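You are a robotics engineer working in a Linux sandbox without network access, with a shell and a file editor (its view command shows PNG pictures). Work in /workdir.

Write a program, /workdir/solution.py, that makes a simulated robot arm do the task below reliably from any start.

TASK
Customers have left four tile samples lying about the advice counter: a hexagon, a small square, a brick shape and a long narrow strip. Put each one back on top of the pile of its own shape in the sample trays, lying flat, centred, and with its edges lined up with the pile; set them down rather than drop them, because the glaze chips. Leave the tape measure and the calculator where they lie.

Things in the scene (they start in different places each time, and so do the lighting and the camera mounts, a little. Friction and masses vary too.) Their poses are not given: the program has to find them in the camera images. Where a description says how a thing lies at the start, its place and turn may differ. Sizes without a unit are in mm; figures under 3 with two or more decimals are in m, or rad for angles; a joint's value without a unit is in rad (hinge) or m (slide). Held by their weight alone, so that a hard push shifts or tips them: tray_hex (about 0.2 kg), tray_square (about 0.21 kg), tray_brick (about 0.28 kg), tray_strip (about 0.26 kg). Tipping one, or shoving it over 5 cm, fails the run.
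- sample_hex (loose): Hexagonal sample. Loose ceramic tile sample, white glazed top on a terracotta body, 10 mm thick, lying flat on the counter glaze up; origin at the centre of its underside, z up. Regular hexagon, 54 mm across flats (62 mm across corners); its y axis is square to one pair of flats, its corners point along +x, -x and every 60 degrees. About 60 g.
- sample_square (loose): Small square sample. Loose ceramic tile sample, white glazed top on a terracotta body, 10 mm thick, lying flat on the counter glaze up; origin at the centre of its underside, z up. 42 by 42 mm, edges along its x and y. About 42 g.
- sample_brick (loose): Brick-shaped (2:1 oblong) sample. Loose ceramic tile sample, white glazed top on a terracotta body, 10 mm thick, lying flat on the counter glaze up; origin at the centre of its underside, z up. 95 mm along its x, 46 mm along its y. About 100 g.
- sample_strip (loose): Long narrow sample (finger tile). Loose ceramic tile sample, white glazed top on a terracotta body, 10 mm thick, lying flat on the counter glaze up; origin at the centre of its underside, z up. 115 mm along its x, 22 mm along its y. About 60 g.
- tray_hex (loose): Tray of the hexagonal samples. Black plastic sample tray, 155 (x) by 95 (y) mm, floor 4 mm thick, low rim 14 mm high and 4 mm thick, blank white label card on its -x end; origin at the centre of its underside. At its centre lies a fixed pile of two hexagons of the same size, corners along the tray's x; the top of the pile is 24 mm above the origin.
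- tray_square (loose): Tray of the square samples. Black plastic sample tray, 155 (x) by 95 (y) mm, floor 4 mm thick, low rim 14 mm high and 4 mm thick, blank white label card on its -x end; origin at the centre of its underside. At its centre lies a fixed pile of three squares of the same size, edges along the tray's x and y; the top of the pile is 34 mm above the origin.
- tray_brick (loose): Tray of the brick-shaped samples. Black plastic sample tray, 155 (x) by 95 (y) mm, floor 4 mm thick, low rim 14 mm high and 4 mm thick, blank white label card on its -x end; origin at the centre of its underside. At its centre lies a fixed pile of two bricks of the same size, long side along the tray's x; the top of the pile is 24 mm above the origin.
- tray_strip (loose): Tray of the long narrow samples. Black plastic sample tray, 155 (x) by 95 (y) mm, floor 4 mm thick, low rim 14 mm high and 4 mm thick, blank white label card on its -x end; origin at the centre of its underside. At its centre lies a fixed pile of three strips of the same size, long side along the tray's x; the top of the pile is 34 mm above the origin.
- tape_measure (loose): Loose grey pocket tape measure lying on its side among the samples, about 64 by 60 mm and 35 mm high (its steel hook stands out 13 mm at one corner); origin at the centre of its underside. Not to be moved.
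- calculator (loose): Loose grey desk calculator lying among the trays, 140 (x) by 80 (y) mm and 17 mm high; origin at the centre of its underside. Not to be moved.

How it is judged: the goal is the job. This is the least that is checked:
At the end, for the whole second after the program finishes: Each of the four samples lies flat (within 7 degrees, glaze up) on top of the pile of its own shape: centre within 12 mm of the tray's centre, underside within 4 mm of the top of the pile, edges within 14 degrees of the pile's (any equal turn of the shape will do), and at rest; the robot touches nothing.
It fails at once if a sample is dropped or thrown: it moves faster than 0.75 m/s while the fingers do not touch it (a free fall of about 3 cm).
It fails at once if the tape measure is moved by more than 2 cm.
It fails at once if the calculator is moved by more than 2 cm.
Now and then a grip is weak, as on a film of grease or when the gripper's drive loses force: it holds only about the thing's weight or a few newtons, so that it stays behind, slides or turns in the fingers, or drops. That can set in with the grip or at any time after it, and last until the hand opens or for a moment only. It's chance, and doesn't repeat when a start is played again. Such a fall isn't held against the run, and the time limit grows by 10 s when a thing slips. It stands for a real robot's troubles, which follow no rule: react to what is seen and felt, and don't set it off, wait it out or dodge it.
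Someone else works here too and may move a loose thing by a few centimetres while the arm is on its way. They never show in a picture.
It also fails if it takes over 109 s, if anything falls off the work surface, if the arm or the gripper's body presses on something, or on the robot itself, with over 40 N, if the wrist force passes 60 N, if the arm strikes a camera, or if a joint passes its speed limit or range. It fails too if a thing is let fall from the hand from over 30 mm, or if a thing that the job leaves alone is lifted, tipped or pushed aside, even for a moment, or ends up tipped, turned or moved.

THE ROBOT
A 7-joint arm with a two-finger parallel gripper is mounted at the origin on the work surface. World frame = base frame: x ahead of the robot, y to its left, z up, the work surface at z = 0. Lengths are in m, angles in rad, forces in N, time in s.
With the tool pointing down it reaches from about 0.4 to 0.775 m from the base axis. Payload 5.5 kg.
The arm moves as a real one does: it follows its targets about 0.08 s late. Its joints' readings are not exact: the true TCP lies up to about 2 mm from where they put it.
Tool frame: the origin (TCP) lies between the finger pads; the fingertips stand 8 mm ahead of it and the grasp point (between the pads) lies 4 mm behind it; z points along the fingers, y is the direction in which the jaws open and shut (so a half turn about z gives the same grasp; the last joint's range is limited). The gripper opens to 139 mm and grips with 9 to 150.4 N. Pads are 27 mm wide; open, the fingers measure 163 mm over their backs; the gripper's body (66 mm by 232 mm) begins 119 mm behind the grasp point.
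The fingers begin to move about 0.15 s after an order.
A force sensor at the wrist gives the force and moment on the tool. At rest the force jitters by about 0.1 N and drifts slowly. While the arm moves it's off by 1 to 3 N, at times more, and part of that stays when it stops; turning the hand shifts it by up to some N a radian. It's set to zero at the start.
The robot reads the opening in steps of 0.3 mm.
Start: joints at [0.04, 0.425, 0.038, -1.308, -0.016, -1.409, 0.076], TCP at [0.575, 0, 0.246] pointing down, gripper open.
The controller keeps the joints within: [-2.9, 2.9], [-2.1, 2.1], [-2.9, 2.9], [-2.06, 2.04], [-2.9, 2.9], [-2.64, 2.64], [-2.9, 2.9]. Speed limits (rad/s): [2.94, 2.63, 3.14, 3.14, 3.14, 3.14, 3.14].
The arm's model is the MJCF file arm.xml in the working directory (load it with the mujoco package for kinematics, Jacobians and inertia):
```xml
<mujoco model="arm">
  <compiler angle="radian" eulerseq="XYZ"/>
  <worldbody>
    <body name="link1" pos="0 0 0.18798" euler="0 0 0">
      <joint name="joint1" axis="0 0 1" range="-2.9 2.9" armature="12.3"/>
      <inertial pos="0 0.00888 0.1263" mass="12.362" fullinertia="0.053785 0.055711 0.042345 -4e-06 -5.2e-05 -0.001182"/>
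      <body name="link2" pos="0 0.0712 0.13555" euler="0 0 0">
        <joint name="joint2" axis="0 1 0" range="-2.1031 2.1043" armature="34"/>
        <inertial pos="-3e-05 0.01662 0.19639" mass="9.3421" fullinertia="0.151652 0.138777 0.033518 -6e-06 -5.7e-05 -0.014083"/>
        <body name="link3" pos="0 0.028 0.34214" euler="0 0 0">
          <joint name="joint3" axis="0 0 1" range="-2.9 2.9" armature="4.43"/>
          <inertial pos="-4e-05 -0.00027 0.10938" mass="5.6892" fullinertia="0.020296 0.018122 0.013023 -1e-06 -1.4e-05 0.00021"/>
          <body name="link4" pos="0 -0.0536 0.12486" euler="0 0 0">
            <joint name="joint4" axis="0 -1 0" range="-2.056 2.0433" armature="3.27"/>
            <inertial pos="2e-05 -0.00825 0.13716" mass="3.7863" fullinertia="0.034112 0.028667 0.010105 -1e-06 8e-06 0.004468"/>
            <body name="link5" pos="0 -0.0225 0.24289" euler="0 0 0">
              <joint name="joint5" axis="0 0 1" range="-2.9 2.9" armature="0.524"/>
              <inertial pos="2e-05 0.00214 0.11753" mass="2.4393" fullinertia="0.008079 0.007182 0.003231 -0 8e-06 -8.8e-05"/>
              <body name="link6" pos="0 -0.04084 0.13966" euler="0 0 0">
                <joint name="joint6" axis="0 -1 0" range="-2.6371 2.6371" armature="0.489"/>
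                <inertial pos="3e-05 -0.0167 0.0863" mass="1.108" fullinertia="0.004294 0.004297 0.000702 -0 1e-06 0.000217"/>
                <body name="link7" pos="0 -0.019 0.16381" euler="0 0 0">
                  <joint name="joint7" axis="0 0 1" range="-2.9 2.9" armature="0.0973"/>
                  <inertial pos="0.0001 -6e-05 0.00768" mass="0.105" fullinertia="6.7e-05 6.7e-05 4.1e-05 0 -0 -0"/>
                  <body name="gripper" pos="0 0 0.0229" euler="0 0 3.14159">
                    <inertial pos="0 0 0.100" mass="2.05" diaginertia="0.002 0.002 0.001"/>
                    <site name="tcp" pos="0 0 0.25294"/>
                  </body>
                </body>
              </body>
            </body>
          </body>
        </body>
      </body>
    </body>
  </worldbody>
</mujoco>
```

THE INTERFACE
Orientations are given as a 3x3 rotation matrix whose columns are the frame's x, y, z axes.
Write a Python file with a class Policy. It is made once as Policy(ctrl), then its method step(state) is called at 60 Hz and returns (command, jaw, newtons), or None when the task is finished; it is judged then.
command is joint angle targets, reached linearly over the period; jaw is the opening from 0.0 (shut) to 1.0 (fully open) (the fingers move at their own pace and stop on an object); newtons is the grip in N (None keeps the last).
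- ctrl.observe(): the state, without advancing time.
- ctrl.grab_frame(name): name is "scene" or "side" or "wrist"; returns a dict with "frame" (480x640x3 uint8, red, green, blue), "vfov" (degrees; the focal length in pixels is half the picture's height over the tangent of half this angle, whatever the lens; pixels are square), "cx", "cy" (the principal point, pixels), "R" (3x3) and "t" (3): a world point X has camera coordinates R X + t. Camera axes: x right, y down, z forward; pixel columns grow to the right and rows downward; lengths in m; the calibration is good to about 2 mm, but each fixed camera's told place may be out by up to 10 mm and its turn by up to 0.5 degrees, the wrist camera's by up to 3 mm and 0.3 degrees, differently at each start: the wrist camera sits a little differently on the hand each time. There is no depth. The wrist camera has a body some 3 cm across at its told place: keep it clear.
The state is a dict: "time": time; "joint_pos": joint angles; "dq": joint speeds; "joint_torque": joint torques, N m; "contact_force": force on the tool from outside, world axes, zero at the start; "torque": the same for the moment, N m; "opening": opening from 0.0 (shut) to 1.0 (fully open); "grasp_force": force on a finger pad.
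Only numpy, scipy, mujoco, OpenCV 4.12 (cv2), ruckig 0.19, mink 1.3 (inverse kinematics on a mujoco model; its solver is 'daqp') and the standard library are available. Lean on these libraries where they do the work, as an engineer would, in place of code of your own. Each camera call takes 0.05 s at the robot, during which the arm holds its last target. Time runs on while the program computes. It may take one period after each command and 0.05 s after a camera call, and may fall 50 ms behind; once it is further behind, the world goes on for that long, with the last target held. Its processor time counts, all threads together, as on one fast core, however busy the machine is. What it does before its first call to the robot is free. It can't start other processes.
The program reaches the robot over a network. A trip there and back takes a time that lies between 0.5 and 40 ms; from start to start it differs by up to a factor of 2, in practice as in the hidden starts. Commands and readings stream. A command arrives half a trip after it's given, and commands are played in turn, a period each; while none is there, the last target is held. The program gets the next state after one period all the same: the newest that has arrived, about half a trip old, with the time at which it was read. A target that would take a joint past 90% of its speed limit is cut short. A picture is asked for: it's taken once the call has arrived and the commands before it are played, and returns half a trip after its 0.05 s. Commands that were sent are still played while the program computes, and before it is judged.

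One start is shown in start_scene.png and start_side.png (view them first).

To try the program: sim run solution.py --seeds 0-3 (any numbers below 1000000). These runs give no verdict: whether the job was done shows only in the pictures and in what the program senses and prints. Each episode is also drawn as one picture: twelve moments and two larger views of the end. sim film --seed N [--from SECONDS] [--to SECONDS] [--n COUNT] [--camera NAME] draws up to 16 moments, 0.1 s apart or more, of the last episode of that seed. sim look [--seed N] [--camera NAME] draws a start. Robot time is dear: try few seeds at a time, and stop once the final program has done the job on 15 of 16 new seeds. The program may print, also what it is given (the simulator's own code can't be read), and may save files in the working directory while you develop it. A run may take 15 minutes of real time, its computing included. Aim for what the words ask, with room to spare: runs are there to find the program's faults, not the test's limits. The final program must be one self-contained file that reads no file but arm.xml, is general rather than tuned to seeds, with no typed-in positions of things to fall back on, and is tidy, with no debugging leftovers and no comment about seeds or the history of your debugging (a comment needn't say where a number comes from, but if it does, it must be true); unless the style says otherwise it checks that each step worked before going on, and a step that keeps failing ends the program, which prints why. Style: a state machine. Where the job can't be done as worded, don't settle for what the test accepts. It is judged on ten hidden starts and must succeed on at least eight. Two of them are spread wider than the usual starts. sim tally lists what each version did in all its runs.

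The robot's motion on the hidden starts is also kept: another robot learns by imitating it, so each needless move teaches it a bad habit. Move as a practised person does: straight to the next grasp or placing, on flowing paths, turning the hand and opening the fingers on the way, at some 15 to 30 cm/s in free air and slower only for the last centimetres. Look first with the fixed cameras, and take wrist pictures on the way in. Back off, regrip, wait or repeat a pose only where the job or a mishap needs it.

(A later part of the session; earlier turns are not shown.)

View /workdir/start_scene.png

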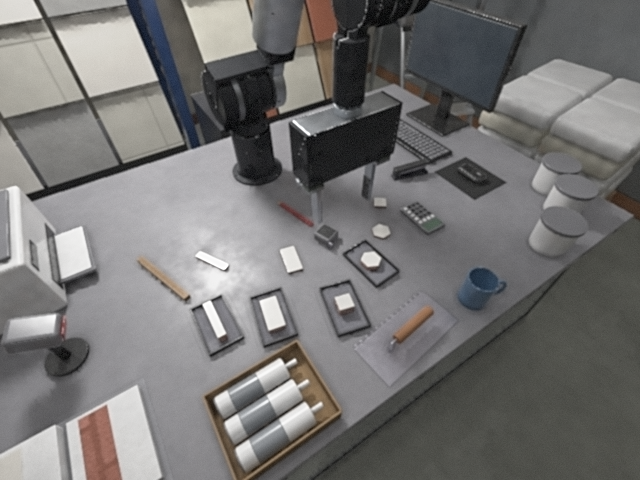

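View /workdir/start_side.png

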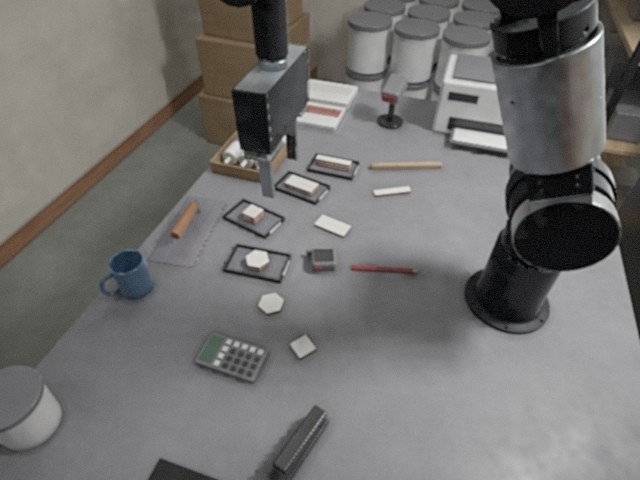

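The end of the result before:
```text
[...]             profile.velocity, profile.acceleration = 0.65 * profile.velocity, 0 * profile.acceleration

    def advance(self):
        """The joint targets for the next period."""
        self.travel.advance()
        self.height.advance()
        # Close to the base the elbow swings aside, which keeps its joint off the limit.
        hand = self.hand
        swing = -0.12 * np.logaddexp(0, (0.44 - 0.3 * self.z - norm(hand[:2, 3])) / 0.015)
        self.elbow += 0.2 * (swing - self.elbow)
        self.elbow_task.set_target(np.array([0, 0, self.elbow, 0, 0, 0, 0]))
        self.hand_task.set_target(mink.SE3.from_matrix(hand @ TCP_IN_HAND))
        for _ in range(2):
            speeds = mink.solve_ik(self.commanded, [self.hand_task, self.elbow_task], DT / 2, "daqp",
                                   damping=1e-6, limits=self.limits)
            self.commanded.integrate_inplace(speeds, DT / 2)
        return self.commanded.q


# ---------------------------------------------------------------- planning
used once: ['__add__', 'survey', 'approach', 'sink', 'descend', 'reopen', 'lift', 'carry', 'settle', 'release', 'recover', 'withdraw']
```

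```bash
cd /workdir; cat > dev/t10.py <<'E'
import sys,numpy as np
sys.path.insert(0,'.'); from solution import *
np.set_printoptions(precision=2,suppress=True)
rng=np.random.default_rng(1); A=Arm(); q=np.array([0.04,0.425,0.038,-1.308,-0.016,-1.409,0.076]); A.start(q); worst=[]; vmax=np.zeros(7); qm=np.zeros(7)
for i in range(240):
    pick=i%2==0; r=rng.uniform(.385,.6) if pick else rng.uniform(.5,.785)
    g=pose_at(yaw=rng.uniform(-1.05,1.05))@pose_at(r,0,.003 if pick else .03,rng.uniform(-1,1)*(2.3 if pick else 1.6)); e=0
    for ph in range(3):
        if ph==0: A.go_to_height(.08)
        if ph==1: A.travel_to(g)
        if ph==2: A.go_to_height(g[2,3])
        while (A.z<.045 if ph==0 else A.travel.time_left>.4 if ph==1 else max(A.height.time_left,A.travel.time_left)>0):
            n=A.advance().copy(); vmax=np.maximum(vmax,abs(n-q)*60); q=n; qm=np.maximum(qm,abs(q)); e=max(e,norm((A.hand_at(q)-A.hand)[:3,3]))
    worst.append((e*1e3,norm((A.hand_at(q)-g)[:3,3])*1e3,np.degrees(norm(Rotation.from_matrix((inv(g)@A.hand_at(q))[:3,:3]).as_rotvec()))))
print('max path err mm, end err mm, end deg',np.max(worst,0),'\nspeeds',vmax,'\n|q|',qm)
E
python dev/t10.py; md5sum solution.py; sim run solution.py --seeds 108-115 | grep -v drawn
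```

```text
max path err mm, end err mm, end deg [0.08 0.02 0.01] 
speeds [1.02 0.62 1.35 1.22 0.7  0.62 2.3 ] 
|q| [1.32 1.06 0.43 2.03 0.32 1.44 2.37]
dca5ed7d054aabfb482a28b2dc78d2a1  solution.py
seed 108: ran (25.92 s, 0.86 s of it while the program computed)
  peaks (forces smoothed over 0.04 s; joint_speed as a share of its limit): {'wrist_N': 20.19, 'joint_speed': 0.36}; upsets: ['sample_hex was moved 27 mm at 1.5 s']
  printed:
      6.0 s  the strip is on its pile, 0.5 mm and 0.3 degrees off
     12.4 s  the brick is on its pile, 0.6 mm and 0.1 degrees off
     14.0 s  the hexagon has moved by 27 mm
     17.8 s  the hexagon is on its pile, 0.6 mm and 0.1 degrees off
     23.7 s  the square is on its pile, 1.4 mm and 0.1 degrees off
     24.5 s  all four samples are on their piles
seed 109: ran (24.05 s, 0.55 s of it while the program computed)
  peaks (forces smoothed over 0.04 s; joint_speed as a share of its limit): {'wrist_N': 19.59, 'joint_speed': 0.64}
  printed:
      5.7 s  the hexagon is on its pile, 0.4 mm and 0.3 degrees off
     11.7 s  the square is on its pile, 0.3 mm and 0.2 degrees off
     16.9 s  the strip is on its pile, 0.5 mm and 0.3 degrees off
     21.8 s  the brick is on its pile, 1.0 mm and 0.4 degrees off
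     22.6 s  all four samples are on their piles
seed 110: ran (31.15 s, 0.98 s of it while the program computed)
  peaks (forces smoothed over 0.04 s; joint_speed as a share of its limit): {'wrist_N': 51.72, 'joint_speed': 0.41}
  printed:
      5.4 s  the hexagon is on its pile, 0.7 mm and 0.2 degrees off
     10.3 s  the brick is on its pile, 1.0 mm and 0.7 degrees off
     17.1 s  the strip is on its pile, 0.3 mm and 0.1 degrees off
     23.7 s  the square is on its pile, 0.4 mm and 0.1 degrees off
     24.5 s  the strip no longer seems to lie right on its pile
     28.3 s  the strip lies right on its pile
     28.6 s  the strip no longer seems to lie right on its pile
     28.7 s  the strip lies right on its pile
     29.0 s  the strip no longer seems to lie right on its pile
     29.1 s  the strip lies right on its pile
     29.4 s  the strip no longer seems to lie right on its pile
     29.5 s  the strip lies right on its pile
     29.8 s  giving up: the strip no longer seems to lie right on its pile, after 5 tries
seed 111: ran (25.33 s, 0.48 s of it while the program computed)
  peaks (forces smoothed over 0.04 s; joint_speed as a share of its limit): {'wrist_N': 21.71, 'joint_speed': 0.64}
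  printed:
      5.1 s  the brick is on its pile, 0.8 mm and 0.0 degrees off
      9.9 s  the square is on its pile, 0.2 mm and 0.6 degrees off
     15.9 s  the strip is on its pile, 0.8 mm and 0.2 degrees off
     23.1 s  the hexagon is on its pile, 0.6 mm and 0.7 degrees off
     23.9 s  all four samples are on their piles
seed 112: ran (23.29 s, 0.6 s of it while the program computed)
  peaks (forces smoothed over 0.04 s; joint_speed as a share of its limit): {'wrist_N': 20.28, 'joint_speed': 0.4}
  printed:
      5.6 s  the brick is on its pile, 0.2 mm and 0.2 degrees off
     10.5 s  the hexagon is on its pile, 0.1 mm and 0.2 degrees off
     16.4 s  the square is on its pile, 0.4 mm and 0.4 degrees off
     21.1 s  the strip is on its pile, 0.5 mm and 0.9 degrees off
     21.9 s  all four samples are on their piles
seed 113: ran (23.14 s, 0.62 s of it while the program computed)
  peaks (forces smoothed over 0.04 s; joint_speed as a share of its limit): {'wrist_N': 19.41, 'joint_speed': 0.4}
  printed:
      5.8 s  the strip is on its pile, 0.6 mm and 0.0 degrees off
     10.9 s  the brick is on its pile, 0.6 mm and 0.0 degrees off
     16.0 s  the hexagon is on its pile, 0.8 mm and 0.0 degrees off
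     20.9 s  the square is on its pile, 0.3 mm and 0.1 degrees off
     21.7 s  all four samples are on their piles
seed 114: ran (23.79 s, 0.42 s of it while the program computed)
  peaks (forces smoothed over 0.04 s; joint_speed as a share of its limit): {'wrist_N': 22.03, 'joint_speed': 0.49}
  printed:
      5.7 s  the square is on its pile, 1.0 mm and 0.4 degrees off
     11.3 s  the strip is on its pile, 0.4 mm and 0.1 degrees off
     16.3 s  the hexagon is on its pile, 0.7 mm and 0.1 degrees off
     21.6 s  the brick is on its pile, 0.5 mm and 0.4 degrees off
     22.4 s  all four samples are on their piles
seed 115: ran (24.82 s, 0.48 s of it while the program computed)
  peaks (forces smoothed over 0.04 s; joint_speed as a share of its limit): {'wrist_N': 18.84, 'joint_speed': 0.46}
  printed:
      6.1 s  the brick is on its pile, 0.7 mm and 0.1 degrees off
     12.7 s  the hexagon is on its pile, 0.3 mm and 0.0 degrees off
     18.6 s  the square is on its pile, 0.4 mm and 0.2 degrees off
     22.6 s  the strip is on its pile, 1.2 mm and 0.1 degrees off
     23.4 s  all four samples are on their piles
8 run
```

```bash
cd /workdir; sim run dev/recorded.py --seeds 110 | head -8; python dev/plot.py - 0 26; cat > dev/t11.py <<'E'
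import sys,pickle,glob,numpy as np,cv2
sys.path.insert(0,'.'); from solution import *
np.set_printoptions(precision=1,suppress=True)
L=pickle.load(open(sorted(glob.glob('data/run_*'))[-1],'rb')); st=L['steps']; F=L['frames']
class C:
    def grab_frame(s,n): return s.q.pop(0)[2]
c=C(); c.q=F[:3]; P=Policy(c); P.step(st[0][0]); print(P.corrections)
fx=[x for x in F[3:] if x[1]!='wrist'][:2]; i=fx[0][0]
P.hand=P.arm.hand_at(st[i][0]['joint_pos']); P.opening=st[i][0]['opening']*.139; c.q=list(fx); end=P.fixed_views(); ims=[]
for j in P.jobs:
  for v in end:
    rim=v.fit_rim(j.tray,(4,3,2,2)); top=v.fit(SAMPLE_EDGES[j.shape],j.tray@pose_at(z=j.shape.pile_top),reaches=(4,3,2,2))
    print(j.shape.name,'rim %.2f top %.2f seen %.2f'%(rim.quality,top.quality,top.seen),(rim.pose-j.tray)[:2,3]*1e3,(top.pose-j.tray)[:2,3]*1e3,j.tray[:2,3]*1e3)
cv2.imwrite('pics/z.png',cv2.resize(np.hstack([v.rgb for v in end]),None,fx=1.5,fy=1.5)[...,::-1])
E
python dev/t11.py
```

View /workdir/pics/plot.png

View /workdir/pics/z.png

```text
seed 110: ran (31.49 s, 0.92 s of it while the program computed)
  peaks (forces smoothed over 0.04 s; joint_speed as a share of its limit): {'wrist_N': 20.34, 'joint_speed': 0.45}
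  printed:
      5.2 s  the hexagon is on its pile, 0.7 mm and 0.2 degrees off
     10.6 s  the brick is on its pile, 0.3 mm and 0.2 degrees off
     17.4 s  the strip is on its pile, 0.5 mm and 0.0 degrees off
     23.9 s  the square is on its pile, 0.4 mm and 0.1 degrees off
     24.7 s  the strip no longer seems to lie right on its pile
slow steps [(0.0, 'LEAVE', 1.076), (24.7, 'RECOVER', 0.061), (28.5, 'WITHDRAW', 0.315), (28.8, 'RECOVER', 0.056), (28.9, 'WITHDRAW', 0.282), (29.2, 'RECOVER', 0.065), (29.4, 'WITHDRAW', 0.31), (29.7, 'RECOVER', 0.074), (29.8, 'WITHDRAW', 0.2)]
{'scene': array([-0.,  0.,  0.]), 'side': array([-0.,  0., -0.])}
hexagon rim 0.91 top 0.97 seen 1.00 [ 0.5 -3.6] [ 1.9 -4.1] [555.9 146. ]
hexagon rim 0.77 top 0.96 seen 1.00 [-1.7  6.2] [0.4 5.2] [555.9 146. ]
square rim 0.86 top 0.99 seen 0.93 [-2.3  8.1] [-1.1  7.6] [ 562.1 -393.7]
square rim 0.79 top 0.91 seen 0.93 [ 0.7 -5.3] [ 2.3 -8.2] [ 562.1 -393.7]
brick rim 0.76 top 1.00 seen 1.00 [-3.1  0.3] [-4.3  0.2] [ 686.8 -106.3]
brick rim 0.68 top 0.96 seen 1.00 [1.  1.5] [ 2.4 -0.5] [ 686.8 -106.3]
strip rim 0.70 top 0.97 seen 1.00 [ 1.3 -7.5] [ 3.9 -9.1] [497.2 414.6]
strip rim 0.74 top 0.95 seen 1.00 [-3.2 11.3] [-1.7  9.6] [497.2 414.6]
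```

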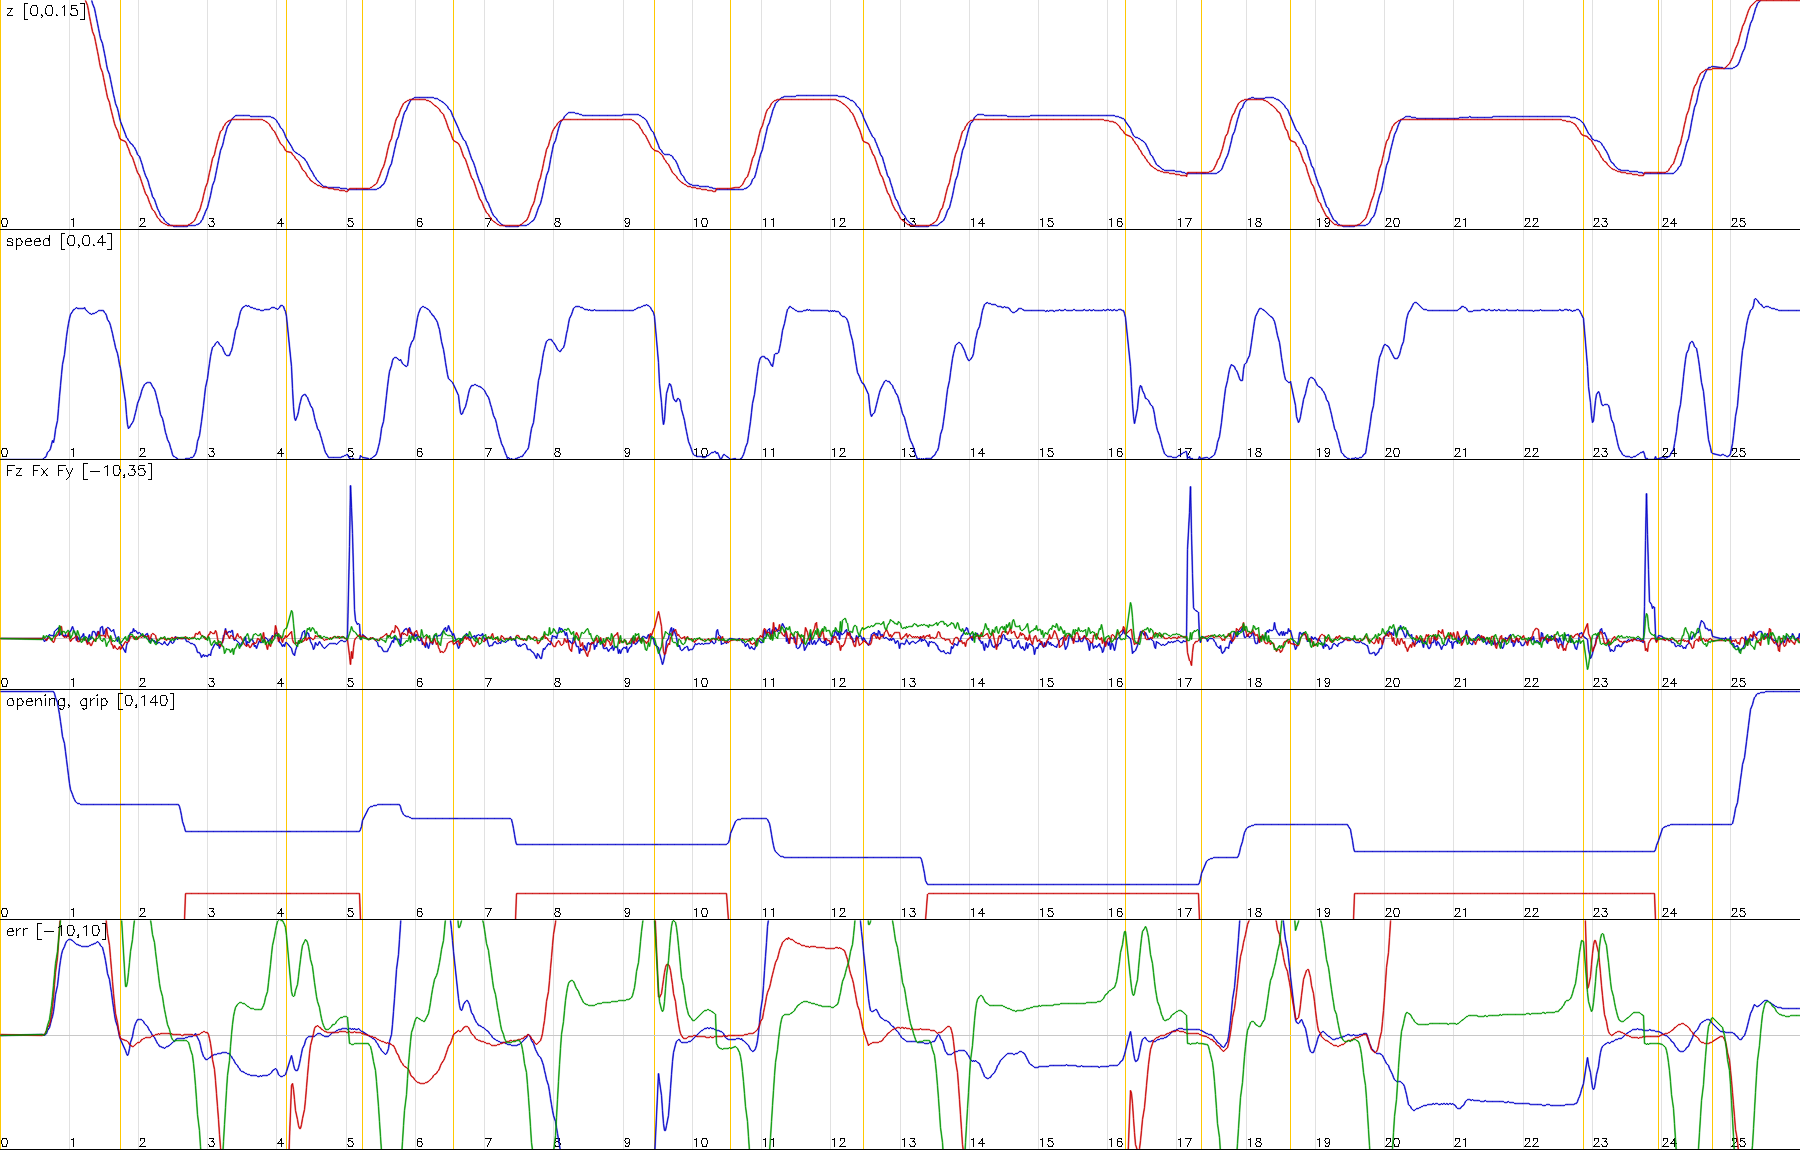

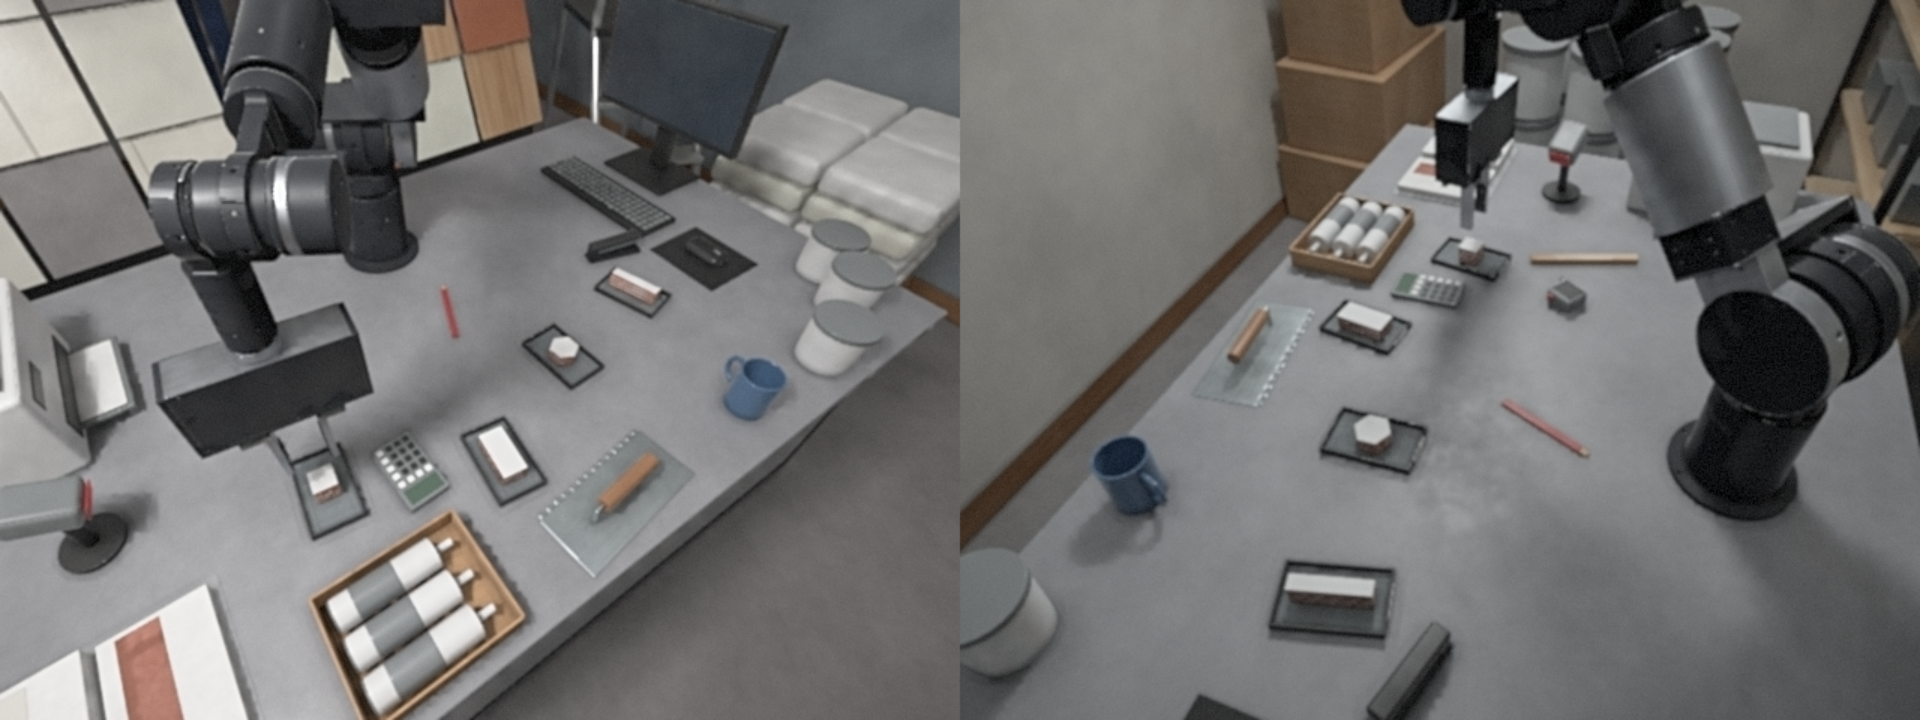

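```bash
cd /workdir; cat > dev/t12.py <<'E'
import sys,pickle,glob,numpy as np
sys.path.insert(0,'.'); from solution import *
np.set_printoptions(precision=1,suppress=True,linewidth=220)
A=Arm(); fs=sorted(glob.glob('data/run_*'))
st=pickle.load(open(fs[-1],'rb'))['steps']
for s in st:
    if 9.4<s[0]['time']<10.5 and round(s[0]['time']*60)%2==0:
        h,c=A.hand_at(s[0]['joint_pos']),A.hand_at(s[1][0]); print('%.2f'%s[0]['time'],s[2].ljust(7),'z %.1f cmd %.1f'%(h[2,3]*1e3,c[2,3]*1e3),'xy',(h[:2,3])*1e3,s[0]['contact_force'])
for f in fs[4:10]+fs[-1:]:
    st=pickle.load(open(f,'rb'))['steps']; out=[]
    Z=lambda i:A.hand_at(st[i][0]['joint_pos'])[2,3]*1e3
    for i in range(1,len(st)):
        if st[i][2]=='TOUCH' and st[i-1][2]=='SETTLE':
            k=next(k for k in range(i,len(st)) if st[k][2]=='RELEASE'); out.append('[above %.1f, +0.1s %.1f, t %.2f, F %.0f]'%(Z(i)-Z(k),Z(min(i+6,k))-Z(k),(k-i)/60,max(s[0]['contact_force'][2] for s in st[k:k+8])))
    print(*out)
E
python dev/t12.py
```

```text
9.43 LOWER   z 63.3 cmd 52.6 xy [656.2 -76. ] [1.8 0.3 0.1]
9.53 SETTLE  z 53.2 cmd 50.2 xy [668.7 -90. ] [ 4.5 -2.4 -2.8]
9.57 SETTLE  z 50.4 cmd 48.4 xy [669.1 -91.9] [-0.5 -0.1 -5. ]
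9.60 SETTLE  z 49.2 cmd 46.2 xy [669.9 -93.3] [-3.1  0.7 -3.5]
9.63 SETTLE  z 49.1 cmd 43.9 xy [672.6 -95. ] [-1.8  1.3 -0.5]
9.67 SETTLE  z 49.0 cmd 41.4 xy [676.3 -97. ] [-1.   0.8  1. ]
9.70 SETTLE  z 48.4 cmd 39.0 xy [680.  -99.3] [0.5 0.4 2.2]
9.73 SETTLE  z 46.7 cmd 36.7 xy [ 682.7 -101.5] [ 1.4 -0.8  2. ]
9.77 SETTLE  z 44.1 cmd 34.8 xy [ 684.  -103.3] [ 1.2 -1.   0.3]
9.80 SETTLE  z 40.9 cmd 33.1 xy [ 684.3 -104.5] [ 0.8 -0.2 -1.5]
9.83 SETTLE  z 37.5 cmd 31.6 xy [ 684.2 -105.4] [ 0.3 -0.2 -2.1]
9.87 SETTLE  z 34.6 cmd 30.3 xy [ 684.  -105.8] [ 0.2 -1.1 -2.1]
9.90 SETTLE  z 32.4 cmd 29.4 xy [ 684.  -105.9] [-0.2 -0.6 -1.8]
9.93 SETTLE  z 30.7 cmd 28.6 xy [ 684.1 -105.8] [ 0.4  0.3 -1.5]
9.97 SETTLE  z 29.7 cmd 28.1 xy [ 684.1 -105.7] [-0.2 -0.2 -2.1]
10.00 SETTLE  z 29.1 cmd 27.8 xy [ 684.3 -105.6] [-0.2 -0.4 -2.2]
10.03 TOUCH   z 28.8 cmd 27.5 xy [ 684.5 -105.6] [-0.6 -0.  -1.2]
10.07 TOUCH   z 28.7 cmd 27.3 xy [ 684.7 -105.7] [-0.3  0.1 -1. ]
10.10 TOUCH   z 28.7 cmd 27.0 xy [ 684.9 -105.7] [ 0.1  0.3 -1. ]
10.13 TOUCH   z 28.6 cmd 26.7 xy [ 685.1 -105.7] [-0.  -0.1 -1. ]
10.17 TOUCH   z 28.5 cmd 26.5 xy [ 685.2 -105.7] [-0.3 -0.3 -1.1]
10.20 TOUCH   z 28.3 cmd 26.2 xy [ 685.3 -105.7] [-0.3 -0.3 -0.8]
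10.23 TOUCH   z 28.1 cmd 25.9 xy [ 685.3 -105.8] [ 0.  -0.2 -1. ]
10.27 TOUCH   z 27.8 cmd 25.7 xy [ 685.3 -105.7] [-0.4 -0.2 -0.7]
10.30 TOUCH   z 27.4 cmd 25.4 xy [ 685.2 -105.7] [ 0.2  0.  -1. ]
10.33 TOUCH   z 26.9 cmd 25.1 xy [ 685.1 -105.7] [-0.2 -0.1 -0.7]
10.37 RELEASE z 26.4 cmd 27.4 xy [ 685.1 -105.7] [-0.2 -0.2  1.8]
10.40 RELEASE z 26.2 cmd 27.4 xy [ 685.  -105.7] [-0.3 -0.1  0.4]
10.43 RELEASE z 26.2 cmd 27.4 xy [ 684.9 -105.7] [ 0.5 -0.2 -0.8]
10.47 RELEASE z 26.2 cmd 27.4 xy [ 684.7 -105.6] [-0.3 -0.3 -0.8]
[above 1.7, +0.1s 1.4, t 0.48, F 24] [above 2.7, +0.1s 2.4, t 0.43, F 24] [above 1.5, +0.1s 1.2, t 0.53, F 20] [above 1.9, +0.1s 1.6, t 0.45, F 26]
[above 1.8, +0.1s 1.6, t 0.50, F 22] [above 1.7, +0.1s 1.4, t 0.45, F 25] [above 3.1, +0.1s 2.6, t 0.42, F 25] [above 3.1, +0.1s 7.5, t 0.80, F 20]
[above 1.7, +0.1s 1.4, t 0.50, F 24] [above 3.2, +0.1s 2.8, t 0.40, F 22] [above 1.4, +0.1s 1.1, t 0.55, F 20] [above 1.8, +0.1s 1.5, t 0.43, F 26]
[above 1.9, +0.1s 1.6, t 0.47, F 2] [above 1.3, +0.1s 1.1, t 0.50, F 2] [above 1.5, +0.1s 1.3, t 0.47, F 21] [above 2.2, +0.1s 2.0, t 0.52, F 25]
[above 2.0, +0.1s 1.7, t 0.52, F 27] [above 3.4, +0.1s 2.8, t 0.42, F 24] [above 2.1, +0.1s 1.8, t 0.50, F 25] [above 2.1, +0.1s 1.8, t 0.43, F 22]
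[above 2.7, +0.1s 2.3, t 0.48, F 24] [above 1.7, +0.1s 1.5, t 0.50, F 25] [above 2.2, +0.1s 1.9, t 0.45, F 27] [above 2.4, +0.1s 2.2, t 0.47, F 23]
[above 1.5, +0.1s 1.1, t 0.33, F 30] [above 2.1, +0.1s 1.9, t 0.32, F 2] [above 2.1, +0.1s 1.8, t 0.32, F 30] [above 2.0, +0.1s 1.7, t 0.32, F 29]
```

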